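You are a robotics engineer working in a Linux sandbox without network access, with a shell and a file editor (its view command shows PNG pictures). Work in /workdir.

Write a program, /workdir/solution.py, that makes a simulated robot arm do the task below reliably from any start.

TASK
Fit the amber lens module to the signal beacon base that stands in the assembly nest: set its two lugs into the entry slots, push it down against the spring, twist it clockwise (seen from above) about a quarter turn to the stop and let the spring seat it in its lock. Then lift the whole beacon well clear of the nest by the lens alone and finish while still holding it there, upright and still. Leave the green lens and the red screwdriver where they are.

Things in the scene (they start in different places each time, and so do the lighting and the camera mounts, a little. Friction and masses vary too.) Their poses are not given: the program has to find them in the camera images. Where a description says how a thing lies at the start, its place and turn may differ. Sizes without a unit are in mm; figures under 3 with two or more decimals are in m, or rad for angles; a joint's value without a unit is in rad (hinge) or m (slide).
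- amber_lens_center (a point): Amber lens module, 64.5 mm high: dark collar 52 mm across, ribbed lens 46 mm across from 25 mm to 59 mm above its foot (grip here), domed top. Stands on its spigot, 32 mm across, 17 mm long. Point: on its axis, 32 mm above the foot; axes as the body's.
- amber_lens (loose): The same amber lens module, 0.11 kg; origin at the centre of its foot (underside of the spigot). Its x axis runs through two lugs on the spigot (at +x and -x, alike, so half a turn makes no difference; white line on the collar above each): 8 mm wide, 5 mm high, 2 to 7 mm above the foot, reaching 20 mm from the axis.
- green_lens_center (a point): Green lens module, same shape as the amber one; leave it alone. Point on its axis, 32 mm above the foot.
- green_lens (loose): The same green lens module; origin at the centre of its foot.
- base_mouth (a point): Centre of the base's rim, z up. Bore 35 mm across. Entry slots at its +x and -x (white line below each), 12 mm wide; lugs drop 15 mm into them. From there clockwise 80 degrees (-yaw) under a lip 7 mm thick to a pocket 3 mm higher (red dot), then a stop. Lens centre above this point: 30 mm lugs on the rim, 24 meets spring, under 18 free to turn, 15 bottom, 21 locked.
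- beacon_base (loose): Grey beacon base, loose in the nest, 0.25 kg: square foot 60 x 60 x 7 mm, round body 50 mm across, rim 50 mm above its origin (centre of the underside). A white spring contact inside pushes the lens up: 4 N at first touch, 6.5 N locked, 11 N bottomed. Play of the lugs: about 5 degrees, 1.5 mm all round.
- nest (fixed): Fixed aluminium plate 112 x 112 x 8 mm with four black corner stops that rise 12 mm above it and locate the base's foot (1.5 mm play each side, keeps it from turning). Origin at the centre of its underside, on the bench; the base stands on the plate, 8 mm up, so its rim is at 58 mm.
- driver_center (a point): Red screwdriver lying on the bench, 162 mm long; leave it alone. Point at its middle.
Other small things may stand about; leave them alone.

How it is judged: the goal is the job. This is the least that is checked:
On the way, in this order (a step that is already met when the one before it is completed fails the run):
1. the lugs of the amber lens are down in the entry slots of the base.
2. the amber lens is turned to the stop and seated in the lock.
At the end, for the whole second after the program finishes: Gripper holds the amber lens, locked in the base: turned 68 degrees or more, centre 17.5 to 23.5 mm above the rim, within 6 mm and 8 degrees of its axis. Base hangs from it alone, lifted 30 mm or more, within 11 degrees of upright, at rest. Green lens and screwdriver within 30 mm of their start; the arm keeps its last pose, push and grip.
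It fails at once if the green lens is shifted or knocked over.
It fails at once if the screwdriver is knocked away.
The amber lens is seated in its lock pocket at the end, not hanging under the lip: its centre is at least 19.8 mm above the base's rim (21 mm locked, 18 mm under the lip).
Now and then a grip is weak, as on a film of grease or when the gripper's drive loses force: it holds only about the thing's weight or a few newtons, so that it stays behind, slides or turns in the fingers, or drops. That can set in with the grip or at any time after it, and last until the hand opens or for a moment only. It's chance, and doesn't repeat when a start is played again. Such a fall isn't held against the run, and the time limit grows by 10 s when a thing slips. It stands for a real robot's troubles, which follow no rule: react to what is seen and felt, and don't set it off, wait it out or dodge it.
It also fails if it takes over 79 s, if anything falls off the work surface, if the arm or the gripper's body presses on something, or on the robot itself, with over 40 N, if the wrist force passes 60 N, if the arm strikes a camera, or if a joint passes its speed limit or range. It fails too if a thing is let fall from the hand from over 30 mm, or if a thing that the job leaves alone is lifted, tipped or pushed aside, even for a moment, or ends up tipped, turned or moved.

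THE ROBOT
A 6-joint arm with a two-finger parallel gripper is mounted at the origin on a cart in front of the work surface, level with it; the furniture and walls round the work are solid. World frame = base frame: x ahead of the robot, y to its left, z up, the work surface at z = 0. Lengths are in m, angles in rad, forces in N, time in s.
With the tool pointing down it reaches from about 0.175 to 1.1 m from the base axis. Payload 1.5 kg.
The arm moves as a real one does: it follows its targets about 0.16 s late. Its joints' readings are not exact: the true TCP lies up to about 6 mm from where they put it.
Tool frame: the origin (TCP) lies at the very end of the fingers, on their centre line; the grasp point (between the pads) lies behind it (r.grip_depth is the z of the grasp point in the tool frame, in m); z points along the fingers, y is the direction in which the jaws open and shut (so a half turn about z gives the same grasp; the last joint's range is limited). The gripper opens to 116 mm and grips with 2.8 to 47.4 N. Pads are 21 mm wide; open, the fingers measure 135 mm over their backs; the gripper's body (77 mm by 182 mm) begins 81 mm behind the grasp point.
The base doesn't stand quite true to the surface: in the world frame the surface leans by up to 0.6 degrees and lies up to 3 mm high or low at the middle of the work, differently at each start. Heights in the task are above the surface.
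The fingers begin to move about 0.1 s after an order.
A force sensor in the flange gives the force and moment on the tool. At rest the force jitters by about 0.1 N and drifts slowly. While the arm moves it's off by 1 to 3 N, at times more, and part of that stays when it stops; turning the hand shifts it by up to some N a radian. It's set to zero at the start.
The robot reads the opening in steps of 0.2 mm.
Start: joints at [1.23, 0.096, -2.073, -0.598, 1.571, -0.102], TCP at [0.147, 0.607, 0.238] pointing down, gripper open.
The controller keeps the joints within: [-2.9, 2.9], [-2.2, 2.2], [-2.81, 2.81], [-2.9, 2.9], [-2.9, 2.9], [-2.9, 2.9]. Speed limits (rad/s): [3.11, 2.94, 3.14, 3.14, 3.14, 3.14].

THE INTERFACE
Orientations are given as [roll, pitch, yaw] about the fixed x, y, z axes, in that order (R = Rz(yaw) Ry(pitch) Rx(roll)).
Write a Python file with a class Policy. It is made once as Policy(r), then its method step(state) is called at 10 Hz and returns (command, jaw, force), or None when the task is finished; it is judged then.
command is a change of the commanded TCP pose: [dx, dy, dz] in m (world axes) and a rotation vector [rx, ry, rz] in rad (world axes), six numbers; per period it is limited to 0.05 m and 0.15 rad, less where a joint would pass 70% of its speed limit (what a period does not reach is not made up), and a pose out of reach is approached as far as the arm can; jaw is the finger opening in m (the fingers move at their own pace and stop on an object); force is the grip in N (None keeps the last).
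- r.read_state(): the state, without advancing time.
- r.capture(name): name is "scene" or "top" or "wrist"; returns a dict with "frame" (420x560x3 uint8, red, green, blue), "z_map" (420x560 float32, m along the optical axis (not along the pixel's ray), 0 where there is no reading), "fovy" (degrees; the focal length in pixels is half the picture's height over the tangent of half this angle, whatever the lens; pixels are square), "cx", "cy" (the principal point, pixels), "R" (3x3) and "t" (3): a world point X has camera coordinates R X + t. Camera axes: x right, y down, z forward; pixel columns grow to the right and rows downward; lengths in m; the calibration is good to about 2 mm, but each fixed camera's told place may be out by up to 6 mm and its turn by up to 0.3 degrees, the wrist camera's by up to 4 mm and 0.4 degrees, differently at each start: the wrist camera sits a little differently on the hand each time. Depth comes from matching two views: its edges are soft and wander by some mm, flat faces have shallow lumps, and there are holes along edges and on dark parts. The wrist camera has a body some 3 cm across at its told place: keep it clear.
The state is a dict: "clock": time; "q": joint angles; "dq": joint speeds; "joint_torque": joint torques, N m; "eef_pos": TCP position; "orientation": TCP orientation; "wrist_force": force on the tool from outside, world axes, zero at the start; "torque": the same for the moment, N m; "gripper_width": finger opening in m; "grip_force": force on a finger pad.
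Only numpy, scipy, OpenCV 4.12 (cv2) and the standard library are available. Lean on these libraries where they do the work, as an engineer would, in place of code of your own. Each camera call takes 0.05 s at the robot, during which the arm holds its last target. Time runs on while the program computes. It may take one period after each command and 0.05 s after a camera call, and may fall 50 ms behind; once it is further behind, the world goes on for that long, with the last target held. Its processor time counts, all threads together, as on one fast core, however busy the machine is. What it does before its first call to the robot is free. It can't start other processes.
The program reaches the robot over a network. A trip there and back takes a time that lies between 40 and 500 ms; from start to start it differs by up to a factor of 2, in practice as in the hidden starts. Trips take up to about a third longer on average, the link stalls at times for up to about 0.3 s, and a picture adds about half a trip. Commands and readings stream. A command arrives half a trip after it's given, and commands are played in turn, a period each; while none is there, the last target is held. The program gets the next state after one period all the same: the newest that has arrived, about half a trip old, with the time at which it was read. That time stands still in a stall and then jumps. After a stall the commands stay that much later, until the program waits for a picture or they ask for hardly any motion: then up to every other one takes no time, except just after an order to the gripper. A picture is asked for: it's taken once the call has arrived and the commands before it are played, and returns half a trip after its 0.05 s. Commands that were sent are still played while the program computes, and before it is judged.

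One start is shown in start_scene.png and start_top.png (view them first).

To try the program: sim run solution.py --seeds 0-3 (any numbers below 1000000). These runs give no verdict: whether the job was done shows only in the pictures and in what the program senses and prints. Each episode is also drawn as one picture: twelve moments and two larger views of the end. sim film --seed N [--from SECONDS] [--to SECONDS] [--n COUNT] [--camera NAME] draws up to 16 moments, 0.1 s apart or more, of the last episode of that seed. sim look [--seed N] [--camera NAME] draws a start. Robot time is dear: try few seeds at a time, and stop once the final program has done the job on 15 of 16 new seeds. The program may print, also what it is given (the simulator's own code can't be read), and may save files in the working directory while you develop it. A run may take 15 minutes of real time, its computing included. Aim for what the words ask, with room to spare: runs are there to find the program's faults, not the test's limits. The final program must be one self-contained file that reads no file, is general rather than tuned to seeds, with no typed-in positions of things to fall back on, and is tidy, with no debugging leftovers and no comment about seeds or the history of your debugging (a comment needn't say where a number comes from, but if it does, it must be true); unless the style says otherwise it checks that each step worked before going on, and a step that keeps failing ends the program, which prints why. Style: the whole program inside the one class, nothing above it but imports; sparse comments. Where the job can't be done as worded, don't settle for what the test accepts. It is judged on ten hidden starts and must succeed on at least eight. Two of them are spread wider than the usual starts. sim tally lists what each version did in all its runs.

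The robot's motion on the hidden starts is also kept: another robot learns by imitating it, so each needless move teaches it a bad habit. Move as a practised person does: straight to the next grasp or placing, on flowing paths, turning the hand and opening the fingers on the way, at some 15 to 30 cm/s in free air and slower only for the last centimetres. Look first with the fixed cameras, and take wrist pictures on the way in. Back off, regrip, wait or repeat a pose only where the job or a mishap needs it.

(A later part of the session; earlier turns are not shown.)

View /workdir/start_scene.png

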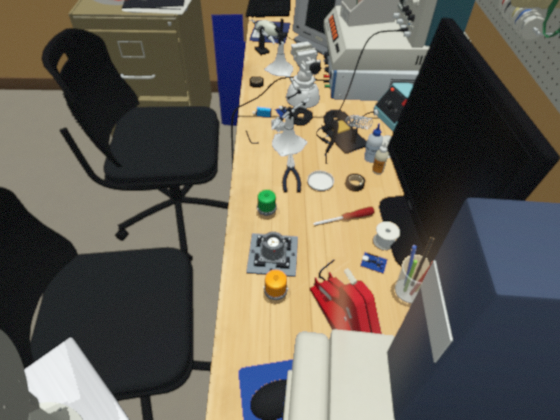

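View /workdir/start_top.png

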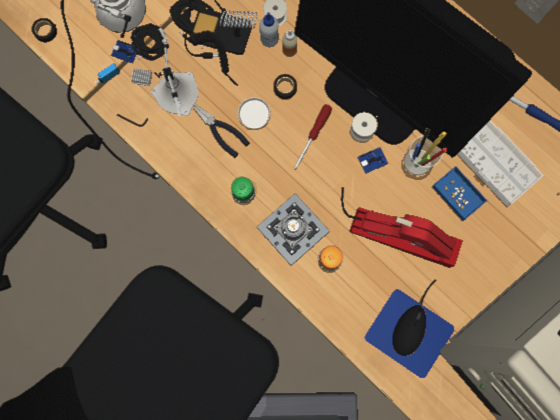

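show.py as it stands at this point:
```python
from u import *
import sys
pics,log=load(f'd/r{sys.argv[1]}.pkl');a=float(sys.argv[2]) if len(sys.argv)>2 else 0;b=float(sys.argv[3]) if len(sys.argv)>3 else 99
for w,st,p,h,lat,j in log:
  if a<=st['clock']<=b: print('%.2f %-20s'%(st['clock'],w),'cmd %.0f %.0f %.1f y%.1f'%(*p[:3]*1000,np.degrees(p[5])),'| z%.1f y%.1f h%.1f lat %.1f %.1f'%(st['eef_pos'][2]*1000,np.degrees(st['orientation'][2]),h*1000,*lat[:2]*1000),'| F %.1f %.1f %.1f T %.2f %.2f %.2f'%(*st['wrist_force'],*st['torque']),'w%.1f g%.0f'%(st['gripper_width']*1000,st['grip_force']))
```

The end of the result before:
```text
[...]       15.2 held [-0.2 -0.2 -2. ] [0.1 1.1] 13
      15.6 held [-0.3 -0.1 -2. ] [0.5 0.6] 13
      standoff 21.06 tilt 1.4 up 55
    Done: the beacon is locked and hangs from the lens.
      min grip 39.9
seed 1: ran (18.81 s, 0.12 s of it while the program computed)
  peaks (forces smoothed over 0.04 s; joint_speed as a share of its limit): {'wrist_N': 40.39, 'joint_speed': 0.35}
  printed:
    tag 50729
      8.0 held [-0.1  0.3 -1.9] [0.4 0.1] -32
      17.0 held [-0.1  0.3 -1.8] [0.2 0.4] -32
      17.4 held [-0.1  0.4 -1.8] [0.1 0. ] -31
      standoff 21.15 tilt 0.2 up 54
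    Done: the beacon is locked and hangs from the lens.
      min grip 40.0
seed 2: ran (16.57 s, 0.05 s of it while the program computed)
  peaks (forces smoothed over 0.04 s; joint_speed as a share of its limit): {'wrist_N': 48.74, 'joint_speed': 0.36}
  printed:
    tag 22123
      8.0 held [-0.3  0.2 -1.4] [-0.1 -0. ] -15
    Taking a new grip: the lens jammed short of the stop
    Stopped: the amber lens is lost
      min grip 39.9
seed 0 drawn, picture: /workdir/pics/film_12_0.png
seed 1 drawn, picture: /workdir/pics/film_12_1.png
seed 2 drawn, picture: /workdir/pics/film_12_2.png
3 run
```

```bash
cd /workdir; python3 show.py 85673 3.5; python3 show.py 22123 8.5;  python3 show.py 50729 9 16
```

View /workdir/pics/film_12_2.png

```text
3.50 grasp/glide          cmd 621 163 93.8 y-26.8 | z107.0 y-19.9 h41.0 lat -7.9 204.1 | F 8.9 -12.3 -1.5 T -0.47 -0.30 -0.13 w78.1 g0
3.98 grasp/glide          cmd 622 165 82.8 y-26.8 | z98.5 y-26.7 h41.0 lat 28.0 176.3 | F 7.0 -14.3 -0.0 T -0.51 -0.25 -0.14 w78.1 g0
4.08 grasp/glide          cmd 622 167 68.0 y-26.8 | z98.5 y-26.7 h41.0 lat 28.4 176.3 | F 6.8 -13.9 0.1 T -0.49 -0.25 -0.13 w78.1 g0
4.17 grasp/glide          cmd 623 168 54.3 y-26.8 | z98.4 y-26.7 h40.9 lat 28.8 176.4 | F 6.8 -14.0 0.2 T -0.49 -0.25 -0.14 w78.1 g0
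4.28 grasp/glide          cmd 623 168 43.9 y-26.8 | z96.9 y-26.7 h39.5 lat 29.6 176.6 | F 7.6 -14.3 0.8 T -0.50 -0.26 -0.14 w78.1 g0
4.38 grasp/glide          cmd 623 168 37.6 y-26.8 | z90.7 y-26.9 h33.2 lat 31.1 176.8 | F 6.4 -13.5 0.6 T -0.51 -0.25 -0.14 w78.1 g0
4.47 grasp/glide          cmd 623 168 34.6 y-26.8 | z78.4 y-27.0 h20.9 lat 32.1 177.0 | F 8.0 -13.2 -0.3 T -0.50 -0.27 -0.15 w78.1 g0
4.58 grasp/glide          cmd 623 168 33.9 y-26.8 | z63.4 y-27.0 h5.9 lat 32.0 177.4 | F 7.4 -14.0 -1.0 T -0.51 -0.28 -0.15 w78.1 g0
4.67 grasp/hold           cmd 623 168 33.9 y-26.8 | z50.3 y-27.0 h-7.2 lat 31.4 178.7 | F 7.2 -14.9 -0.7 T -0.49 -0.27 -0.14 w78.1 g0
4.78 grasp/hold           cmd 623 168 33.9 y-26.8 | z41.5 y-26.9 h-16.0 lat 31.0 179.9 | F 6.8 -15.3 -0.3 T -0.52 -0.26 -0.15 w78.1 g0
4.88 grasp/hold           cmd 623 168 33.9 y-26.8 | z36.8 y-26.8 h-20.6 lat 31.0 180.7 | F 7.2 -14.9 -0.5 T -0.50 -0.25 -0.14 w78.1 g0
4.97 grasp/hold           cmd 623 168 33.9 y-26.8 | z35.2 y-26.8 h-22.3 lat 31.1 181.2 | F 7.1 -14.4 -0.8 T -0.51 -0.25 -0.13 w78.1 g0
5.08 grasp/hold           cmd 623 168 33.9 y-26.8 | z35.3 y-26.8 h-22.2 lat 31.8 181.5 | F 7.4 -14.8 -0.5 T -0.52 -0.26 -0.14 w71.8 g0
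5.17 grasp/hold           cmd 623 168 33.9 y-26.8 | z35.7 y-26.8 h-21.8 lat 32.4 181.7 | F 6.8 -14.8 -0.0 T -0.52 -0.26 -0.15 w59.6 g0
5.28 grasp/hold           cmd 623 168 33.9 y-26.8 | z35.7 y-26.8 h-21.8 lat 32.4 181.7 | F 7.1 -15.3 0.0 T -0.59 -0.28 -0.13 w46.6 g0
5.38 insert/glide         cmd 623 168 35.2 y-26.8 | z35.7 y-26.8 h-21.8 lat 32.4 181.7 | F 7.0 -14.2 0.3 T -0.49 -0.24 -0.15 w45.4 g40
5.47 insert/glide         cmd 623 168 40.2 y-26.8 | z35.7 y-26.8 h-21.8 lat 32.6 181.7 | F 5.5 -15.0 5.3 T -0.61 0.08 -0.14 w45.4 g40
5.58 insert/glide         cmd 623 168 50.2 y-26.8 | z35.6 y-26.8 h-21.8 lat 32.6 181.7 | F 5.3 -15.1 6.2 T -0.65 0.18 -0.13 w45.4 g40
5.67 insert/glide         cmd 623 168 63.9 y-26.8 | z35.6 y-26.8 h-21.9 lat 32.6 181.7 | F 5.5 -15.2 6.7 T -0.65 0.19 -0.14 w45.4 g40
5.78 insert/glide         cmd 623 168 78.9 y-26.8 | z35.6 y-26.8 h-21.9 lat 32.6 181.8 | F 5.3 -15.2 7.0 T -0.65 0.19 -0.14 w45.4 g40
5.88 insert/glide         cmd 623 166 92.7 y-26.9 | z35.9 y-26.8 h-21.5 lat 32.3 181.7 | F 7.8 -15.2 -1.2 T -0.55 -0.30 -0.14 w45.4 g40
5.97 insert/glide         cmd 621 159 102.7 y-27.5 | z40.9 y-26.8 h-16.6 lat 30.9 181.5 | F 7.6 -14.8 -1.5 T -0.52 -0.26 -0.14 w45.4 g40
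6.08 insert/glide         cmd 619 145 107.7 y-28.7 | z53.5 y-26.8 h-4.0 lat 31.2 181.5 | F 7.3 -13.1 -1.7 T -0.49 -0.27 -0.14 w45.4 g40
6.17 insert/glide         cmd 615 125 109.0 y-30.3 | z69.0 y-26.8 h11.5 lat 31.2 181.5 | F 6.8 -14.6 0.1 T -0.51 -0.28 -0.14 w45.4 g40
6.28 insert/glide         cmd 612 103 109.0 y-32.1 | z84.3 y-26.8 h26.9 lat 31.0 181.5 | F 6.3 -14.1 -1.3 T -0.50 -0.28 -0.14 w45.4 g40
6.38 insert/glide         cmd 608 82 108.8 y-33.8 | z97.8 y-26.9 h40.3 lat 31.0 179.9 | F 7.9 -13.4 -1.7 T -0.43 -0.25 -0.14 w45.4 g40
6.47 insert/glide         cmd 605 63 108.5 y-35.4 | z109.0 y-27.7 h51.5 lat 33.4 170.6 | F 6.9 -12.9 -0.0 T -0.41 -0.31 -0.15 w45.4 g40
6.58 insert/glide         cmd 602 50 108.0 y-36.4 | z113.0 y-29.2 h55.5 lat 31.5 153.1 | F 6.5 -14.3 -0.5 T -0.44 -0.31 -0.15 w45.4 g40
6.67 insert/glide         cmd 601 43 107.6 y-37.0 | z111.1 y-31.0 h53.7 lat 24.9 131.3 | F 7.1 -14.9 -0.6 T -0.51 -0.22 -0.14 w45.4 g40
6.78 insert/glide         cmd 601 42 107.5 y-37.1 | z109.4 y-32.7 h51.9 lat 19.1 109.3 | F 6.3 -15.6 -1.6 T -0.54 -0.23 -0.14 w45.4 g40
6.88 insert/enter/glide   cmd 600 39 107.4 y-37.0 | z108.7 y-34.4 h47.1 lat 13.7 87.7 | F 7.2 -15.8 0.1 T -0.56 -0.24 -0.15 w45.4 g40
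7.35 insert/enter/glide   cmd 599 28 107.2 y-36.6 | z108.1 y-37.0 h47.2 lat 8.7 54.9 | F 7.2 -15.0 -1.2 T -0.55 -0.25 -0.16 w45.4 g40
7.45 insert/enter/glide   cmd 597 14 106.8 y-36.1 | z108.2 y-37.0 h47.2 lat 8.7 54.9 | F 7.2 -15.6 -1.4 T -0.56 -0.25 -0.15 w45.4 g40
7.55 insert/enter/glide   cmd 594 0 106.1 y-35.7 | z108.2 y-37.0 h47.2 lat 8.6 54.9 | F 7.1 -15.0 -1.4 T -0.52 -0.26 -0.16 w45.4 g40
7.65 insert/enter/glide   cmd 593 -9 104.0 y-35.4 | z108.2 y-36.9 h47.3 lat 8.4 53.0 | F 6.7 -15.2 -1.5 T -0.50 -0.27 -0.16 w45.4 g40
7.75 insert/enter/glide   cmd 593 -12 99.9 y-35.3 | z108.1 y-36.6 h47.2 lat 7.5 46.6 | F 6.1 -14.6 -1.1 T -0.50 -0.26 -0.16 w45.4 g40
7.85 insert/enter/glide   cmd 593 -12 96.3 y-35.3 | z107.8 y-36.3 h47.1 lat 5.7 35.0 | F 7.5 -15.1 -0.7 T -0.53 -0.26 -0.16 w45.4 g40
7.95 insert/enter/glide   cmd 593 -12 95.2 y-35.3 | z107.3 y-36.0 h46.8 lat 3.5 21.1 | F 5.8 -15.3 -0.6 T -0.57 -0.21 -0.16 w45.4 g40
8.05 insert/enter/settle/hold cmd 593 -12 95.2 y-35.3 | z106.2 y-35.7 h45.9 lat 1.7 9.2 | F 6.6 -15.0 -2.2 T -0.60 -0.24 -0.16 w45.4 g40
8.15 insert/enter/settle/hold cmd 593 -12 95.2 y-35.3 | z105.9 y-35.6 h45.7 lat 1.5 2.3 | F 5.9 -16.1 -0.8 T -0.60 -0.24 -0.14 w45.4 g40
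8.25 insert/enter/settle/hold cmd 593 -12 95.2 y-35.3 | z103.3 y-35.4 h43.1 lat 1.6 0.3 | F 6.4 -16.5 -0.4 T -0.59 -0.22 -0.15 w45.4 g40
8.35 insert/enter/settle/hold cmd 593 -12 95.2 y-35.3 | z99.1 y-35.3 h38.9 lat 0.7 0.3 | F 6.0 -16.7 -0.3 T -0.57 -0.24 -0.15 w45.4 g40
8.45 insert/enter/settle/hold cmd 593 -12 95.2 y-35.3 | z96.8 y-35.3 h36.6 lat 0.2 0.4 | F 6.2 -15.4 -0.6 T -0.55 -0.24 -0.15 w45.4 g40
8.55 insert/enter/creep   cmd 593 -12 94.3 y-35.3 | z96.3 y-35.3 h36.1 lat 0.2 0.4 | F 6.5 -15.5 -1.1 T -0.54 -0.24 -0.15 w45.4 g40
8.65 insert/enter/creep   cmd 593 -12 93.4 y-35.3 | z96.3 y-35.3 h36.1 lat 0.2 0.4 | F 6.8 -15.8 -1.1 T -0.56 -0.24 -0.15 w45.4 g40
8.75 insert/enter/creep   cmd 593 -12 92.6 y-35.3 | z96.2 y-35.3 h36.0 lat 0.2 0.4 | F 6.7 -15.5 -1.2 T -0.54 -0.25 -0.16 w45.4 g40
8.85 insert/enter/creep   cmd 593 -12 91.7 y-35.3 | z96.1 y-35.3 h35.9 lat 0.2 0.4 | F 6.8 -15.4 -1.1 T -0.55 -0.25 -0.15 w45.4 g40
8.95 insert/enter/creep   cmd 593 -12 90.8 y-35.3 | z95.7 y-35.3 h35.5 lat 0.3 0.3 | F 5.9 -15.7 -0.8 T -0.55 -0.25 -0.16 w45.4 g40
9.05 insert/enter/creep   cmd 593 -12 90.0 y-35.3 | z95.0 y-35.3 h34.8 lat 0.4 0.3 | F 6.0 -16.3 -1.1 T -0.57 -0.23 -0.15 w45.4 g40
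9.15 insert/enter/creep   cmd 593 -12 89.1 y-35.3 | z94.1 y-35.3 h33.9 lat 0.5 0.3 | F 6.5 -15.9 -0.9 T -0.56 -0.23 -0.16 w45.4 g40
9.25 insert/enter/creep   cmd 593 -12 88.2 y-35.3 | z93.3 y-35.3 h33.1 lat 0.6 0.3 | F 6.5 -15.8 -0.4 T -0.56 -0.25 -0.14 w45.4 g40
9.35 insert/enter/creep   cmd 593 -12 87.4 y-35.3 | z92.1 y-35.3 h31.9 lat 0.1 0.3 | F 7.2 -15.7 -1.0 T -0.56 -0.25 -0.17 w45.4 g40
9.45 insert/enter/creep   cmd 593 -12 86.5 y-35.3 | z91.1 y-35.3 h30.9 lat -0.2 0.4 | F 6.6 -15.6 -1.1 T -0.55 -0.24 -0.16 w45.4 g40
9.55 insert/enter/creep   cmd 593 -12 85.6 y-35.3 | z90.3 y-35.3 h30.1 lat -0.1 0.3 | F 6.8 -15.8 -1.3 T -0.57 -0.23 -0.16 w45.4 g40
9.65 insert/enter/creep   cmd 593 -12 84.8 y-35.3 | z89.6 y-35.3 h29.4 lat 0.1 0.3 | F 6.6 -16.5 -0.8 T -0.56 -0.24 -0.16 w45.4 g40
9.75 lock/glide           cmd 593 -12 84.1 y-35.3 | z88.8 y-35.2 h28.6 lat 0.2 0.3 | F 6.4 -16.6 -1.1 T -0.58 -0.24 -0.17 w45.4 g40
9.85 lock/glide           cmd 593 -12 82.3 y-35.3 | z88.0 y-35.2 h27.9 lat 0.3 0.2 | F 7.0 -16.0 -0.4 T -0.57 -0.25 -0.15 w45.4 g40
9.95 lock/glide           cmd 593 -12 79.8 y-35.3 | z87.2 y-35.2 h27.0 lat 0.4 0.2 | F 6.7 -16.1 -0.2 T -0.57 -0.27 -0.17 w45.4 g40
10.05 lock/glide           cmd 593 -12 77.3 y-35.3 | z86.0 y-35.2 h25.8 lat -0.2 0.3 | F 6.1 -15.5 -1.2 T -0.56 -0.22 -0.15 w45.4 g40
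10.15 lock/glide           cmd 593 -12 75.2 y-35.3 | z85.1 y-35.2 h24.9 lat -0.3 0.3 | F 6.9 -15.1 -0.9 T -0.54 -0.25 -0.15 w45.4 g40
10.25 lock/glide           cmd 593 -12 74.2 y-35.3 | z84.4 y-35.2 h24.2 lat 0.3 0.2 | F 5.1 -15.5 3.5 T -0.54 -0.03 -0.16 w45.4 g40
10.35 lock/glide           cmd 593 -12 74.0 y-35.3 | z82.8 y-35.2 h22.6 lat 0.6 0.1 | F 5.4 -16.2 4.4 T -0.53 0.05 -0.16 w45.4 g40
10.45 lock/hold            cmd 593 -12 74.0 y-35.3 | z80.5 y-35.2 h20.3 lat 0.9 0.1 | F 4.9 -14.7 5.8 T -0.51 0.14 -0.15 w45.4 g40
10.55 lock/hold            cmd 593 -12 74.0 y-35.3 | z78.4 y-35.2 h18.2 lat 1.1 -0.0 | F 4.0 -15.5 8.5 T -0.61 0.44 -0.15 w45.4 g40
10.65 lock/hold            cmd 593 -12 74.0 y-35.3 | z76.8 y-35.2 h16.7 lat 1.1 -0.1 | F 3.1 -16.2 10.2 T -0.66 0.70 -0.16 w45.4 g40
10.75 lock/hold            cmd 593 -12 74.0 y-35.3 | z76.2 y-35.2 h16.1 lat 1.4 -0.1 | F 2.6 -15.6 10.7 T -0.59 0.63 -0.16 w45.4 g40
10.85 lock/glide           cmd 593 -12 74.1 y-36.8 | z76.1 y-35.2 h15.9 lat 1.4 -0.1 | F 2.8 -15.5 10.7 T -0.57 0.64 -0.17 w45.4 g40
10.95 lock/glide           cmd 593 -12 74.1 y-41.6 | z76.1 y-35.2 h15.9 lat 1.5 -0.1 | F 2.8 -15.4 10.6 T -0.55 0.64 -0.16 w45.4 g40
11.05 lock/glide           cmd 593 -12 74.3 y-47.9 | z76.1 y-35.2 h15.9 lat 1.5 -0.1 | F 2.8 -15.4 10.6 T -0.56 0.65 -0.17 w45.4 g40
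11.15 lock/glide           cmd 592 -12 74.4 y-54.2 | z76.1 y-35.2 h15.9 lat 1.5 -0.1 | F 2.8 -15.4 10.3 T -0.56 0.66 -0.15 w45.4 g40
11.25 lock/glide           cmd 592 -12 74.5 y-60.5 | z76.1 y-36.2 h15.9 lat 1.5 -0.1 | F 3.3 -16.3 9.8 T -0.74 0.49 -0.12 w45.4 g40
11.35 lock/glide           cmd 592 -12 74.6 y-66.8 | z76.2 y-39.2 h16.0 lat 1.5 -0.1 | F 3.2 -16.8 9.6 T -0.76 0.30 -0.12 w45.4 g40
11.45 lock/glide           cmd 592 -12 74.7 y-73.1 | z76.1 y-44.1 h16.0 lat 1.6 0.0 | F 2.9 -18.6 8.2 T -0.88 0.46 -0.13 w45.4 g40
11.55 lock/glide           cmd 592 -12 74.8 y-79.4 | z76.1 y-49.9 h15.9 lat 1.6 0.2 | F 1.9 -18.4 9.4 T -0.88 0.56 -0.14 w45.4 g40
11.65 lock/glide           cmd 592 -12 74.9 y-85.7 | z76.1 y-56.1 h15.9 lat 1.7 0.0 | F 1.5 -19.5 10.8 T -0.92 0.62 -0.15 w45.4 g40
11.75 lock/glide           cmd 592 -12 75.0 y-92.0 | z76.2 y-62.4 h16.0 lat 1.8 0.0 | F 1.1 -21.4 9.8 T -0.93 0.52 -0.16 w45.4 g40
11.85 lock/glide           cmd 592 -12 75.1 y-98.3 | z76.1 y-68.6 h15.9 lat 1.8 0.0 | F -2.0 -21.2 10.3 T -0.90 0.87 -0.15 w45.4 g40
11.95 lock/glide           cmd 592 -12 75.2 y-104.6 | z76.1 y-74.9 h15.9 lat 1.8 -0.1 | F -2.6 -21.6 9.0 T -0.97 1.33 -0.14 w45.4 g40
12.05 lock/glide           cmd 592 -12 75.4 y-110.9 | z76.1 y-81.2 h15.9 lat 1.9 -0.1 | F -5.6 -21.0 8.4 T -0.99 1.35 -0.15 w45.4 g40
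12.15 lock/glide           cmd 592 -12 75.4 y-115.6 | z76.1 y-87.5 h15.9 lat 2.0 -0.1 | F -3.6 -21.7 9.4 T -0.96 1.02 -0.14 w45.4 g40
12.25 lock/glide           cmd 592 -12 75.5 y-117.2 | z75.9 y-93.8 h15.7 lat 1.8 -0.0 | F -6.1 -19.9 10.0 T -0.91 1.02 -0.14 w45.4 g40
12.35 lock/glide           cmd 592 -12 75.5 y-117.2 | z75.8 y-100.1 h15.6 lat 1.7 0.0 | F -5.7 -20.5 9.7 T -0.93 0.84 -0.14 w45.4 g40
12.45 lock/creep           cmd 592 -12 75.5 y-118.4 | z75.8 y-106.3 h15.6 lat 1.8 0.0 | F -7.2 -20.6 10.5 T -0.89 0.56 -0.16 w45.4 g40
12.55 lock/creep           cmd 592 -12 75.5 y-119.5 | z75.8 y-111.6 h15.6 lat 1.8 0.1 | F -6.5 -19.6 10.6 T -0.85 0.46 -0.15 w45.4 g40
12.65 lock/creep           cmd 592 -12 75.5 y-120.6 | z75.7 y-114.9 h15.5 lat 1.7 0.1 | F -6.8 -19.9 10.2 T -0.84 0.46 -0.15 w45.4 g40
12.75 lock/creep           cmd 592 -12 75.5 y-121.7 | z75.7 y-116.4 h15.5 lat 1.7 0.1 | F -7.9 -20.1 10.9 T -0.83 0.51 -0.13 w45.4 g40
12.85 lock/creep           cmd 592 -12 75.5 y-122.8 | z75.7 y-117.5 h15.5 lat 1.7 0.1 | F -8.0 -19.9 10.7 T -0.84 0.59 -0.12 w45.4 g40
12.95 lock/creep           cmd 592 -12 75.5 y-123.9 | z75.7 y-118.5 h15.5 lat 1.7 0.1 | F -9.2 -20.3 11.6 T -0.78 0.87 -0.09 w45.4 g40
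13.05 lock/creep           cmd 592 -12 75.5 y-125.1 | z75.6 y-119.6 h15.5 lat 1.7 0.2 | F -11.3 -19.5 13.9 T -0.65 1.37 -0.03 w45.4 g40
13.15 lock/creep           cmd 592 -12 75.5 y-126.2 | z75.6 y-120.7 h15.4 lat 1.6 0.4 | F -14.2 -18.6 17.1 T -0.47 2.05 0.05 w45.4 g40
13.25 lock                 cmd 592 -12 75.5 y-118.4 | z75.6 y-121.8 h15.4 lat 1.6 0.5 | F -18.6 -17.8 21.0 T -0.31 2.82 0.12 w45.4 g40
13.35 lock                 cmd 592 -12 75.5 y-118.4 | z75.6 y-122.9 h15.4 lat 1.6 0.6 | F -21.8 -17.2 25.3 T -0.11 3.54 0.24 w45.4 g40
13.45 lift/glide           cmd 592 -12 76.3 y-118.4 | z75.6 y-124.0 h15.4 lat 1.6 0.9 | F -25.4 -14.6 29.0 T 0.26 4.17 0.38 w45.4 g40
13.55 lift/glide           cmd 592 -12 79.0 y-118.4 | z75.6 y-124.6 h15.4 lat 1.6 1.0 | F -26.3 -14.9 29.8 T 0.30 4.40 0.44 w45.4 g40
13.65 lift/glide           cmd 592 -12 82.5 y-118.4 | z75.6 y-121.8 h15.4 lat 1.6 0.8 | F -16.5 -20.7 18.7 T -0.94 2.19 -0.11 w45.4 g40
13.75 lift/glide           cmd 592 -12 86.0 y-118.4 | z75.6 y-119.6 h15.4 lat 1.7 0.6 | F -11.2 -20.5 15.8 T -1.02 1.26 -0.16 w45.4 g40
13.85 lift/glide           cmd 592 -12 89.5 y-118.4 | z75.6 y-118.7 h15.4 lat 1.7 0.6 | F -9.7 -20.6 14.4 T -1.05 0.94 -0.20 w45.4 g40
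13.95 lift/glide           cmd 592 -12 93.6 y-118.4 | z76.3 y-118.5 h16.1 lat 1.3 0.6 | F -6.3 -20.4 9.3 T -1.03 -0.10 -0.18 w45.4 g40
14.05 lift/glide           cmd 592 -12 100.4 y-118.4 | z78.5 y-118.4 h18.3 lat 0.8 0.8 | F -5.8 -19.0 7.2 T -0.84 -0.11 -0.17 w45.4 g40
14.15 lift/glide           cmd 592 -12 110.9 y-118.4 | z81.3 y-118.3 h21.1 lat 0.1 0.9 | F -5.8 -18.6 5.0 T -0.81 -0.03 -0.16 w45.4 g40
14.25 lift/glide           cmd 592 -12 122.9 y-118.4 | z82.9 y-118.3 h22.7 lat -2.2 1.3 | F -5.5 -19.9 -4.8 T -0.86 -0.12 -0.13 w45.4 g40
14.35 lift/glide           cmd 592 -12 132.0 y-118.4 | z87.2 y-118.3 h27.1 lat -2.6 1.1 | F -4.7 -20.0 -4.7 T -0.88 -0.25 -0.12 w45.4 g40
14.45 lift/glide           cmd 592 -13 135.3 y-118.4 | z93.1 y-118.4 h33.0 lat -3.5 0.8 | F -5.0 -20.1 -5.1 T -0.93 -0.30 -0.13 w45.4 g40
14.55 lift/glide           cmd 592 -13 135.5 y-118.4 | z101.3 y-118.4 h41.2 lat -4.6 0.8 | F -7.3 -19.1 -5.0 T -0.67 0.32 -0.17 w45.4 g40
14.65 lift/hold            cmd 592 -13 135.5 y-118.4 | z113.6 y-118.4 h53.4 lat -2.9 0.6 | F -6.9 -19.7 -4.2 T -0.71 0.21 -0.15 w45.4 g40
14.75 lift/hold            cmd 592 -13 135.5 y-118.4 | z126.3 y-118.4 h66.1 lat -0.5 0.2 | F -6.8 -20.0 -3.4 T -0.74 0.23 -0.16 w45.4 g40
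14.85                      cmd 592 -13 135.5 y-118.4 | z134.3 y-118.4 h75.8 lat 0.7 0.1 | F -6.9 -19.7 -3.6 T -0.71 0.20 -0.18 w45.4 g40
8.55 insert/enter/glide   cmd 608 2 94.4 y-50.3 | z108.2 y-49.2 h49.6 lat 20.5 40.7 | F -3.5 0.7 -1.9 T 0.04 -0.08 -0.03 w45.4 g40
8.65 insert/enter/glide   cmd 608 2 93.1 y-50.3 | z107.1 y-49.5 h48.7 lat 14.6 29.4 | F -3.6 -0.5 -1.1 T -0.01 -0.04 -0.03 w45.4 g40
8.75 insert/enter/glide   cmd 608 2 93.1 y-50.3 | z105.8 y-49.9 h47.5 lat 8.2 16.7 | F -3.3 -0.5 -2.5 T -0.05 -0.03 -0.03 w45.4 g40
8.85 insert/enter/settle/hold cmd 608 2 93.1 y-50.3 | z103.9 y-50.3 h45.7 lat 3.3 6.6 | F -5.2 -0.5 -0.2 T -0.09 -0.01 -0.04 w45.4 g40
8.95 insert/enter/settle/hold cmd 608 2 93.1 y-50.3 | z102.3 y-50.4 h44.2 lat 1.3 1.4 | F -4.9 -0.3 -2.0 T -0.07 -0.00 -0.05 w45.4 g40
< truncated lines 113-123 >
...4 g40
10.15 insert/enter/creep   cmd 607 2 85.2 y-50.3 | z90.7 y-50.3 h32.5 lat 0.0 0.4 | F -4.4 -0.6 -1.5 T -0.03 -0.04 -0.04 w45.4 g40
10.25 insert/enter/creep   cmd 607 2 84.3 y-50.3 | z89.8 y-50.3 h31.6 lat -0.0 0.4 | F -4.4 -1.2 -1.4 T -0.03 -0.05 -0.03 w45.4 g40
10.35 insert/enter/creep   cmd 607 2 83.4 y-50.3 | z89.0 y-50.3 h30.8 lat 0.0 0.4 | F -4.6 -0.5 -1.4 T -0.04 -0.05 -0.03 w45.4 g40
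10.45 insert/enter/creep   cmd 607 2 82.5 y-50.3 | z88.1 y-50.3 h29.9 lat -0.0 0.4 | F -4.4 -0.5 -1.3 T -0.02 -0.05 -0.03 w45.4 g40
10.55 insert/enter/creep   cmd 607 2 81.6 y-50.3 | z87.2 y-50.3 h29.1 lat -0.1 0.3 | F -4.5 -0.3 -1.3 T -0.03 -0.05 -0.03 w45.4 g40
10.65 lock/glide           cmd 607 2 81.0 y-50.3 | z86.3 y-50.3 h28.2 lat -0.1 0.4 | F -4.1 -0.4 -1.3 T -0.03 -0.05 -0.03 w45.4 g40
10.75 lock/glide           cmd 607 2 79.1 y-50.3 | z85.4 y-50.3 h27.3 lat -0.1 0.3 | F -3.9 -0.1 -1.5 T -0.03 -0.04 -0.03 w45.4 g40
10.85 lock/glide           cmd 607 2 76.6 y-50.3 | z84.5 y-50.3 h26.4 lat -0.2 0.3 | F -4.3 -0.9 -1.0 T -0.03 -0.04 -0.03 w45.4 g40
10.95 lock/glide           cmd 607 2 74.1 y-50.3 | z83.6 y-50.3 h25.5 lat -0.2 0.3 | F -4.1 -0.9 -1.0 T -0.02 -0.05 -0.03 w45.4 g40
11.05 lock/glide           cmd 607 2 72.3 y-50.3 | z82.8 y-50.3 h24.6 lat -0.2 0.3 | F -4.1 -0.7 -0.9 T -0.03 -0.05 -0.03 w45.4 g40
11.15 lock/glide           cmd 607 2 71.7 y-50.3 | z82.1 y-50.3 h23.9 lat -0.1 0.3 | F -5.2 -0.3 2.4 T -0.04 0.16 -0.03 w45.4 g40
11.25 lock/hold            cmd 607 2 71.7 y-50.3 | z81.3 y-50.3 h23.1 lat 0.5 0.2 | F -5.9 -0.2 3.6 T -0.05 0.20 -0.04 w45.4 g40
11.35 lock/hold            cmd 607 2 71.7 y-50.3 | z79.3 y-50.3 h21.2 lat 0.7 0.2 | F -5.8 -0.6 5.2 T -0.05 0.26 -0.03 w45.4 g40
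11.45 lock/hold            cmd 607 2 71.7 y-50.3 | z77.0 y-50.3 h18.9 lat 0.9 0.2 | F -6.3 -0.6 7.2 T -0.06 0.34 -0.03 w45.4 g40
11.55 lock/hold            cmd 607 2 71.7 y-50.3 | z75.2 y-50.3 h17.0 lat 1.2 0.1 | F -6.3 -0.3 8.6 T -0.05 0.41 -0.03 w45.4 g40
11.65 lock/creep           cmd 607 2 71.2 y-50.3 | z74.2 y-50.3 h16.0 lat 1.3 0.1 | F -7.0 -0.5 9.3 T -0.08 0.55 -0.03 w45.4 g40
11.75 lock/creep           cmd 607 2 70.6 y-50.3 | z73.9 y-50.3 h15.7 lat 1.3 0.1 | F -7.0 -0.6 9.5 T -0.11 0.66 -0.02 w45.4 g40
11.85 lock/creep           cmd 607 2 70.1 y-50.3 | z73.9 y-50.3 h15.7 lat 1.3 0.1 | F -7.2 -0.5 9.8 T -0.12 0.70 -0.03 w45.4 g40
11.95 lock/creep           cmd 607 2 69.5 y-50.3 | z73.9 y-50.3 h15.7 lat 1.3 0.1 | F -7.2 -0.7 9.9 T -0.12 0.71 -0.03 w45.4 g40
12.05 lock/creep           cmd 607 2 69.0 y-50.3 | z73.9 y-50.3 h15.7 lat 1.3 0.1 | F -7.1 -0.7 9.7 T -0.13 0.70 -0.04 w45.4 g40
12.15 lock/creep           cmd 607 2 68.4 y-50.3 | z73.7 y-50.3 h15.6 lat 1.4 0.0 | F -8.2 -0.4 10.6 T -0.20 0.97 -0.04 w45.4 g40
12.25 lock/glide           cmd 607 2 68.5 y-51.9 | z73.2 y-50.3 h15.0 lat 1.4 0.1 | F -8.4 -0.6 11.4 T -0.17 1.04 -0.04 w45.4 g40
12.35 lock/glide           cmd 607 2 68.7 y-56.6 | z73.1 y-50.3 h14.9 lat 1.8 -0.0 | F -10.0 -0.1 16.7 T -0.09 1.51 -0.05 w45.4 g40
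12.45 lock/glide           cmd 607 2 69.0 y-62.9 | z73.0 y-50.3 h14.9 lat 2.2 -0.0 | F -11.9 0.3 20.7 T -0.07 1.90 -0.04 w45.4 g40
12.55 lock/glide           cmd 607 2 69.3 y-69.2 | z72.9 y-50.3 h14.8 lat 2.4 -0.1 | F -17.4 0.3 28.5 T -0.10 3.16 -0.02 w45.4 g40
12.65 lock/glide           cmd 607 2 69.6 y-75.5 | z72.9 y-50.4 h14.8 lat 2.5 -0.1 | F -20.7 0.4 33.1 T -0.17 3.90 0.08 w45.4 g40
12.75 lock/glide           cmd 607 2 69.9 y-81.8 | z72.9 y-51.8 h14.7 lat 2.6 -0.1 | F -19.4 0.8 32.5 T -0.27 3.82 0.21 w45.4 g40
12.85 lock/glide           cmd 607 2 70.2 y-88.2 | z72.9 y-55.4 h14.7 lat 2.6 -0.1 | F -20.3 1.3 33.1 T -0.36 3.81 0.19 w45.4 g40
12.95 lock/glide           cmd 607 2 70.5 y-94.5 | z72.9 y-60.6 h14.7 lat 2.6 -0.1 | F -20.3 -0.1 33.1 T -0.30 4.11 0.24 w45.4 g40
13.05 lock/glide           cmd 607 2 70.8 y-100.8 | z72.9 y-66.5 h14.7 lat 2.5 0.0 | F -21.9 2.9 36.6 T 0.01 4.51 0.28 w45.4 g40
13.15 lock/glide           cmd 607 2 71.1 y-107.1 | z72.8 y-72.7 h14.7 lat 2.5 0.0 | F -22.1 1.2 39.0 T -0.12 4.68 0.27 w45.4 g40
13.25 lock/glide           cmd 607 2 71.3 y-113.4 | z72.8 y-79.0 h14.7 lat 2.5 0.0 | F -22.7 2.7 39.0 T -0.15 4.67 0.27 w45.4 g40
13.35 lock/glide           cmd 607 2 71.6 y-119.7 | z72.8 y-85.2 h14.7 lat 2.5 0.1 | F -24.8 2.6 38.9 T 0.19 5.31 0.34 w45.4 g40
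13.45 lock/glide           cmd 607 2 71.9 y-126.0 | z72.8 y-91.5 h14.6 lat 2.5 0.1 | F -25.9 3.0 43.6 T 0.32 5.34 0.37 w45.4 g40
13.55 lock/glide           cmd 607 2 72.1 y-130.7 | z72.8 y-97.8 h14.6 lat 2.5 0.1 | F -24.9 2.9 43.0 T 0.28 5.25 0.33 w45.4 g40
13.65 lock/glide           cmd 607 2 72.2 y-132.3 | z72.8 y-104.1 h14.6 lat 2.5 0.2 | F -23.2 2.6 43.9 T 0.41 5.19 0.35 w45.4 g40
13.75 lock/glide           cmd 607 2 72.2 y-132.3 | z72.8 y-110.4 h14.6 lat 2.5 0.4 | F -25.0 3.5 41.3 T 0.72 5.45 0.37 w45.4 g40
13.85 lock                 cmd 607 2 72.2 y-124.3 | z72.8 y-116.8 h14.7 lat 2.4 0.4 | F -18.9 2.2 34.8 T 0.55 3.98 0.25 w45.4 g40
13.95 lock                 cmd 607 2 72.2 y-116.3 | z72.9 y-122.8 h14.8 lat 2.5 0.4 | F -16.7 3.4 31.1 T 0.41 3.27 0.20 w45.4 g40
14.05 hold                 cmd 607 2 72.2 y-116.3 | z72.9 y-127.7 h14.8 lat 2.5 0.4 | F -14.7 3.8 28.8 T 0.49 2.96 0.19 w45.4 g40
14.15 hold                 cmd 607 2 72.2 y-116.3 | z72.9 y-130.4 h14.8 lat 2.5 0.4 | F -14.7 3.8 28.4 T 0.55 3.05 0.21 w45.4 g40
14.25 hold                 cmd 607 2 72.2 y-116.3 | z73.0 y-130.5 h14.8 lat 2.6 0.4 | F -9.1 2.7 22.9 T 0.29 1.74 -0.07 w45.4 g40
14.35 hold                 cmd 607 2 72.2 y-116.3 | z73.1 y-125.9 h14.9 lat 2.7 0.4 | F -6.9 1.7 21.4 T 0.07 0.92 -0.07 w45.4 g40
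14.45 hold                 cmd 607 2 72.2 y-116.3 | z73.0 y-120.3 h14.9 lat 2.6 0.3 | F -6.2 1.1 19.3 T -0.25 0.72 -0.07 w45.7 g17
14.55 hold                 cmd 607 2 72.2 y-116.3 | z71.8 y-117.6 h13.7 lat 1.0 0.5 | F -4.9 2.7 -0.6 T -0.06 -0.00 0.00 w54.4 g0
14.65                      cmd 607 2 72.2 y-116.3 | z71.1 y-116.7 h14.5 lat -0.1 0.7 | F -3.7 2.8 0.4 T -0.06 -0.01 -0.00 w67.0 g0
9.07 insert/enter/settle/hold cmd 698 37 93.3 y6.7 | z96.0 y6.7 h37.7 lat -1.8 0.4 | F -7.5 -0.0 -1.2 T -0.02 0.02 -0.02 w45.4 g40
9.17 insert/enter/settle/hold cmd 698 37 93.3 y6.7 | z93.8 y6.7 h35.5 lat -1.7 0.4 | F -7.9 -0.8 -0.8 T -0.02 0.02 -0.03 w45.4 g40
9.27 insert/enter/creep   cmd 698 37 92.4 y6.7 | z93.7 y6.7 h35.4 lat -1.0 0.4 | F -7.6 0.2 -0.8 T -0.02 0.01 -0.03 w45.4 g40
9.37 insert/enter/creep   cmd 698 37 91.5 y6.7 | z93.9 y6.7 h35.6 lat -0.6 0.4 | F -7.7 -0.1 -0.5 T -0.02 0.02 -0.02 w45.4 g40
9.47 insert/enter/creep   cmd 699 37 90.7 y6.7 | z94.1 y6.7 h35.8 lat -0.4 0.4 | F -7.8 0.1 -0.8 T -0.03 0.03 -0.02 w45.4 g40
9.57 insert/enter/creep   cmd 699 37 89.8 y6.7 | z94.2 y6.7 h35.9 lat -0.3 0.4 | F -7.8 -0.1 -0.7 T -0.02 0.03 -0.03 w45.4 g40
9.67 insert/enter/creep   cmd 699 37 88.9 y6.7 | z93.8 y6.7 h35.5 lat -0.2 0.4 | F -7.6 0.1 -0.7 T -0.02 0.02 -0.02 w45.4 g40
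9.77 insert/enter/creep   cmd 699 36 88.0 y6.7 | z92.8 y6.7 h34.5 lat -0.2 0.4 | F -7.8 0.1 -0.0 T -0.02 0.01 -0.02 w45.4 g40
9.87 insert/enter/creep   cmd 699 36 87.2 y6.7 | z91.8 y6.7 h33.5 lat -0.1 0.4 | F -8.1 -0.3 -0.8 T -0.01 0.02 -0.02 w45.4 g40
9.97 insert/enter/creep   cmd 699 36 86.3 y6.7 | z91.0 y6.7 h32.7 lat 0.0 0.4 | F -8.7 -0.2 -1.6 T -0.02 0.05 -0.03 w45.4 g40
10.07 insert/enter/creep   cmd 699 36 85.4 y6.7 | z90.6 y6.7 h32.3 lat 0.7 0.4 | F -7.8 0.1 -1.1 T -0.02 0.02 -0.03 w45.4 g40
10.17 insert/enter/creep   cmd 699 36 84.5 y6.7 | z89.9 y6.7 h31.6 lat 0.9 0.3 | F -7.9 -0.1 -0.1 T -0.02 0.02 -0.02 w45.4 g40
10.27 insert/enter/creep   cmd 699 36 83.6 y6.7 | z89.0 y6.7 h30.7 lat 1.0 0.3 | F -7.4 -0.4 -0.9 T -0.02 0.03 -0.03 w45.4 g40
10.37 insert/enter/creep   cmd 699 36 82.8 y6.7 | z88.1 y6.7 h29.8 lat 1.0 0.3 | F -7.7 -0.3 -0.8 T -0.01 0.02 -0.04 w45.4 g40
10.47 lock/glide           cmd 699 36 82.1 y6.7 | z87.3 y6.7 h29.0 lat 1.1 0.3 | F -7.5 -0.1 -0.7 T -0.03 0.01 -0.02 w45.4 g40
10.57 lock/glide           cmd 699 36 80.3 y6.7 | z86.4 y6.7 h28.1 lat 1.2 0.3 | F -7.7 0.3 -1.2 T -0.01 0.02 -0.02 w45.4 g40
10.67 lock/glide           cmd 699 36 77.8 y6.7 | z85.5 y6.7 h27.2 lat 1.3 0.3 | F -7.7 0.2 -0.7 T -0.02 0.03 -0.02 w45.4 g40
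10.77 lock/glide           cmd 699 36 75.3 y6.7 | z84.6 y6.7 h26.3 lat 1.3 0.3 | F -7.6 -0.2 -1.1 T -0.02 0.02 -0.02 w45.4 g40
10.87 lock/glide           cmd 699 36 73.5 y6.7 | z83.8 y6.7 h25.5 lat 1.4 0.3 | F -7.7 0.2 -0.9 T -0.02 0.02 -0.02 w45.4 g40
10.97 lock/glide           cmd 699 36 72.9 y6.7 | z82.9 y6.7 h24.6 lat 1.6 0.3 | F -7.5 0.2 -0.4 T -0.04 0.05 -0.02 w45.4 g40
11.07 lock/hold            cmd 699 36 72.9 y6.7 | z81.4 y6.7 h23.1 lat 1.9 0.3 | F -9.7 0.1 4.3 T -0.04 0.54 -0.02 w45.4 g40
11.17 lock/hold            cmd 699 36 72.9 y6.7 | z79.6 y6.7 h21.3 lat 2.3 0.2 | F -9.7 -0.3 5.3 T 0.03 0.60 -0.02 w45.4 g40
11.27 lock/hold            cmd 699 36 72.9 y6.7 | z77.5 y6.7 h19.2 lat 2.6 0.2 | F -10.6 -0.3 6.6 T 0.03 0.72 -0.03 w45.4 g40
11.37 lock/hold            cmd 699 36 72.9 y6.7 | z76.1 y6.7 h17.8 lat 2.8 0.2 | F -10.5 0.1 8.3 T 0.04 0.78 -0.02 w45.4 g40
11.47 lock/creep           cmd 699 36 72.3 y6.7 | z75.6 y6.7 h17.3 lat 2.9 0.2 | F -10.4 -0.2 8.6 T 0.04 0.81 -0.03 w45.4 g40
11.57 lock/creep           cmd 699 36 71.7 y6.7 | z75.5 y6.7 h17.2 lat 3.0 0.2 | F -10.8 -0.3 8.2 T 0.06 0.81 -0.02 w45.4 g40
11.67 lock/creep           cmd 699 36 71.1 y6.7 | z75.5 y6.7 h17.2 lat 3.0 0.2 | F -10.6 -0.4 8.2 T 0.05 0.80 -0.03 w45.4 g40
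11.77 lock/creep           cmd 699 36 70.5 y6.7 | z75.5 y6.7 h17.2 lat 3.0 0.2 | F -10.7 -0.2 8.8 T 0.05 0.83 -0.03 w45.4 g40
11.87 lock/creep           cmd 699 36 69.9 y6.7 | z75.4 y6.7 h17.1 lat 3.0 0.2 | F -11.4 -0.2 9.1 T 0.06 0.95 -0.04 w45.4 g40
11.97 lock/creep           cmd 699 36 69.3 y6.7 | z75.1 y6.7 h16.8 lat 3.2 0.2 | F -10.5 -0.7 9.3 T 0.06 0.84 -0.04 w45.4 g40
12.07 lock/creep           cmd 699 36 68.7 y6.7 | z74.5 y6.7 h16.2 lat 3.2 0.2 | F -10.8 -0.8 9.6 T 0.05 0.87 -0.03 w45.4 g40
12.17 lock/creep           cmd 699 36 68.1 y6.7 | z74.0 y6.7 h15.7 lat 3.3 0.2 | F -11.2 -0.3 9.9 T 0.05 0.90 -0.02 w45.4 g40
12.27 lock/creep           cmd 699 36 67.5 y6.7 | z73.6 y6.7 h15.3 lat 3.4 0.2 | F -11.3 -0.0 10.3 T 0.06 0.92 -0.02 w45.4 g40
12.37 lock/creep           cmd 699 36 66.9 y6.7 | z73.1 y6.7 h14.8 lat 3.5 0.2 | F -11.7 -0.3 10.9 T 0.06 0.95 -0.04 w45.4 g40
12.47 lock/glide           cmd 699 36 67.0 y5.1 | z72.6 y6.7 h14.3 lat 3.6 0.2 | F -12.7 -0.2 14.3 T 0.08 1.16 -0.02 w45.4 g40
12.57 lock/glide           cmd 699 36 67.3 y0.4 | z72.5 y6.7 h14.2 lat 3.9 0.2 | F -17.1 -0.4 20.8 T 0.06 2.11 0.01 w45.4 g40
12.67 lock/glide           cmd 699 36 67.8 y-5.9 | z72.5 y6.7 h14.2 lat 4.1 0.2 | F -21.2 0.0 25.7 T 0.10 2.92 0.03 w45.4 g40
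12.77 lock/glide           cmd 699 36 68.2 y-12.2 | z72.5 y6.7 h14.3 lat 4.3 0.2 | F -25.3 -0.3 31.3 T 0.14 3.75 0.04 w45.4 g40
12.87 lock/glide           cmd 699 36 68.7 y-18.5 | z72.5 y6.1 h14.2 lat 4.4 0.2 | F -24.9 -0.2 30.9 T 0.06 3.81 0.16 w45.4 g40
12.97 lock/glide           cmd 699 36 69.1 y-24.8 | z72.5 y3.6 h14.2 lat 4.4 0.1 | F -24.1 -0.5 30.1 T -0.14 3.58 0.12 w45.4 g40
13.07 lock/glide           cmd 699 36 69.6 y-31.1 | z72.5 y-0.9 h14.2 lat 4.4 0.2 | F -24.5 0.3 29.6 T -0.09 3.55 0.18 w45.4 g40
13.17 lock/glide           cmd 699 36 70.0 y-37.4 | z72.5 y-6.6 h14.2 lat 4.4 0.1 | F -26.4 1.2 32.2 T -0.25 3.81 0.16 w45.4 g40
13.27 lock/glide           cmd 699 36 70.4 y-43.7 | z72.5 y-12.7 h14.3 lat 4.3 0.1 | F -25.6 1.7 31.4 T -0.49 3.88 0.15 w45.4 g40
13.37 lock/glide           cmd 699 36 70.9 y-50.0 | z72.5 y-19.0 h14.2 lat 4.3 -0.0 | F -25.6 2.0 30.5 T -0.48 3.69 0.10 w45.4 g40
13.47 lock/glide           cmd 699 36 71.3 y-56.3 | z72.5 y-25.2 h14.2 lat 4.3 0.0 | F -27.8 2.5 32.2 T -0.37 4.05 0.15 w45.4 g40
13.57 lock/glide           cmd 699 36 71.8 y-62.6 | z72.5 y-31.5 h14.2 lat 4.2 -0.1 | F -29.2 3.4 34.4 T -0.38 4.39 0.12 w45.4 g40
13.67 lock/glide           cmd 699 36 72.2 y-68.9 | z72.5 y-37.9 h14.2 lat 4.1 -0.2 | F -27.7 5.3 33.5 T -0.35 4.36 0.11 w45.4 g40
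13.77 lock/glide           cmd 699 36 72.6 y-73.7 | z72.5 y-44.2 h14.2 lat 4.0 -0.2 | F -27.7 6.2 33.1 T -0.18 4.37 0.10 w45.4 g40
13.87 lock/glide           cmd 699 36 72.7 y-75.3 | z72.4 y-50.5 h14.1 lat 3.9 -0.2 | F -29.6 7.6 35.2 T -0.14 4.73 0.11 w45.4 g40
13.97 lock/glide           cmd 699 36 72.7 y-75.3 | z72.4 y-56.8 h14.2 lat 3.8 -0.2 | F -26.0 8.6 29.3 T -0.11 3.69 0.03 w45.4 g40
14.07 lock/creep           cmd 699 36 72.7 y-76.4 | z72.5 y-63.1 h14.2 lat 3.7 -0.2 | F -22.3 7.6 25.3 T -0.06 2.91 -0.04 w45.4 g40
14.17 lock/creep           cmd 699 36 72.7 y-77.5 | z72.5 y-68.7 h14.2 lat 3.7 -0.2 | F -19.3 9.8 24.4 T 0.16 2.56 -0.04 w45.4 g40
14.27 lock/creep           cmd 699 36 72.7 y-78.6 | z72.5 y-72.5 h14.2 lat 3.6 -0.2 | F -19.2 9.3 21.3 T 0.10 2.33 -0.07 w45.4 g40
14.37 lock/creep           cmd 699 36 72.7 y-79.8 | z72.5 y-74.4 h14.2 lat 3.5 -0.1 | F -19.7 10.1 21.0 T 0.18 2.34 -0.04 w45.4 g40
14.47 lock/creep           cmd 699 36 72.7 y-80.9 | z72.5 y-75.4 h14.2 lat 3.5 -0.0 | F -19.6 10.8 20.4 T 0.17 2.37 0.02 w45.4 g40
14.57 lock/creep           cmd 699 36 72.7 y-82.0 | z72.5 y-76.5 h14.2 lat 3.5 0.1 | F -20.1 9.9 21.3 T 0.05 2.52 0.05 w45.4 g40
14.67 lock/creep           cmd 699 36 72.7 y-83.1 | z72.5 y-77.5 h14.2 lat 3.4 0.2 | F -19.9 10.6 22.6 T 0.20 2.70 0.10 w45.4 g40
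14.77 lock/creep           cmd 699 36 72.7 y-84.2 | z72.5 y-78.6 h14.2 lat 3.3 0.4 | F -21.3 11.3 23.5 T 0.32 3.00 0.14 w45.4 g40
14.87 lock/creep           cmd 699 36 72.7 y-85.3 | z72.5 y-79.7 h14.2 lat 3.1 0.6 | F -23.4 12.0 25.2 T 0.46 3.39 0.20 w45.4 g40
14.97 lock                 cmd 699 36 72.7 y-77.4 | z72.5 y-80.8 h14.2 lat 3.0 0.7 | F -25.1 12.5 26.8 T 0.60 3.76 0.25 w45.4 g40
15.07 lock                 cmd 699 36 72.7 y-77.4 | z72.5 y-81.9 h14.2 lat 2.8 1.0 | F -25.5 14.1 27.5 T 0.92 3.93 0.37 w45.4 g40
15.17 lift/glide           cmd 699 36 73.5 y-77.4 | z72.5 y-82.9 h14.2 lat 2.8 1.2 | F -26.7 13.4 28.0 T 0.87 4.14 0.56 w45.4 g40
15.27 lift/glide           cmd 699 36 76.2 y-77.4 | z72.5 y-83.8 h14.2 lat 2.7 1.3 | F -26.8 14.6 27.9 T 0.93 4.22 0.67 w45.4 g40
15.37 lift/glide           cmd 700 36 79.7 y-77.4 | z72.5 y-81.8 h14.2 lat 2.7 1.2 | F -20.4 11.4 23.8 T 0.58 2.91 -0.13 w45.4 g40
15.47 lift/glide           cmd 700 36 83.2 y-77.4 | z72.5 y-79.1 h14.2 lat 2.8 1.1 | F -14.9 9.6 18.2 T 0.19 1.38 -0.19 w45.4 g40
15.57 lift/glide           cmd 700 36 86.7 y-77.4 | z72.6 y-78.0 h14.3 lat 2.9 1.1 | F -14.2 9.8 13.7 T 0.13 1.11 -0.18 w45.4 g40
15.67 lift/glide           cmd 700 36 90.8 y-77.4 | z72.9 y-77.6 h14.6 lat 2.9 1.1 | F -13.1 9.5 8.5 T 0.13 0.70 -0.17 w45.4 g40
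15.77 lift/glide           cmd 700 36 97.6 y-77.4 | z74.8 y-77.5 h16.5 lat 2.8 1.1 | F -9.7 10.7 6.5 T 0.19 -0.03 -0.17 w45.4 g40
15.87 lift/glide           cmd 700 36 108.1 y-77.4 | z77.8 y-77.4 h19.5 lat 2.6 1.1 | F -9.7 8.8 5.2 T 0.11 -0.21 -0.18 w45.4 g40
15.97 lift/glide           cmd 700 36 120.1 y-77.4 | z79.3 y-77.4 h21.0 lat 0.4 1.1 | F -11.1 8.9 -3.9 T 0.05 0.11 -0.17 w45.4 g40
```

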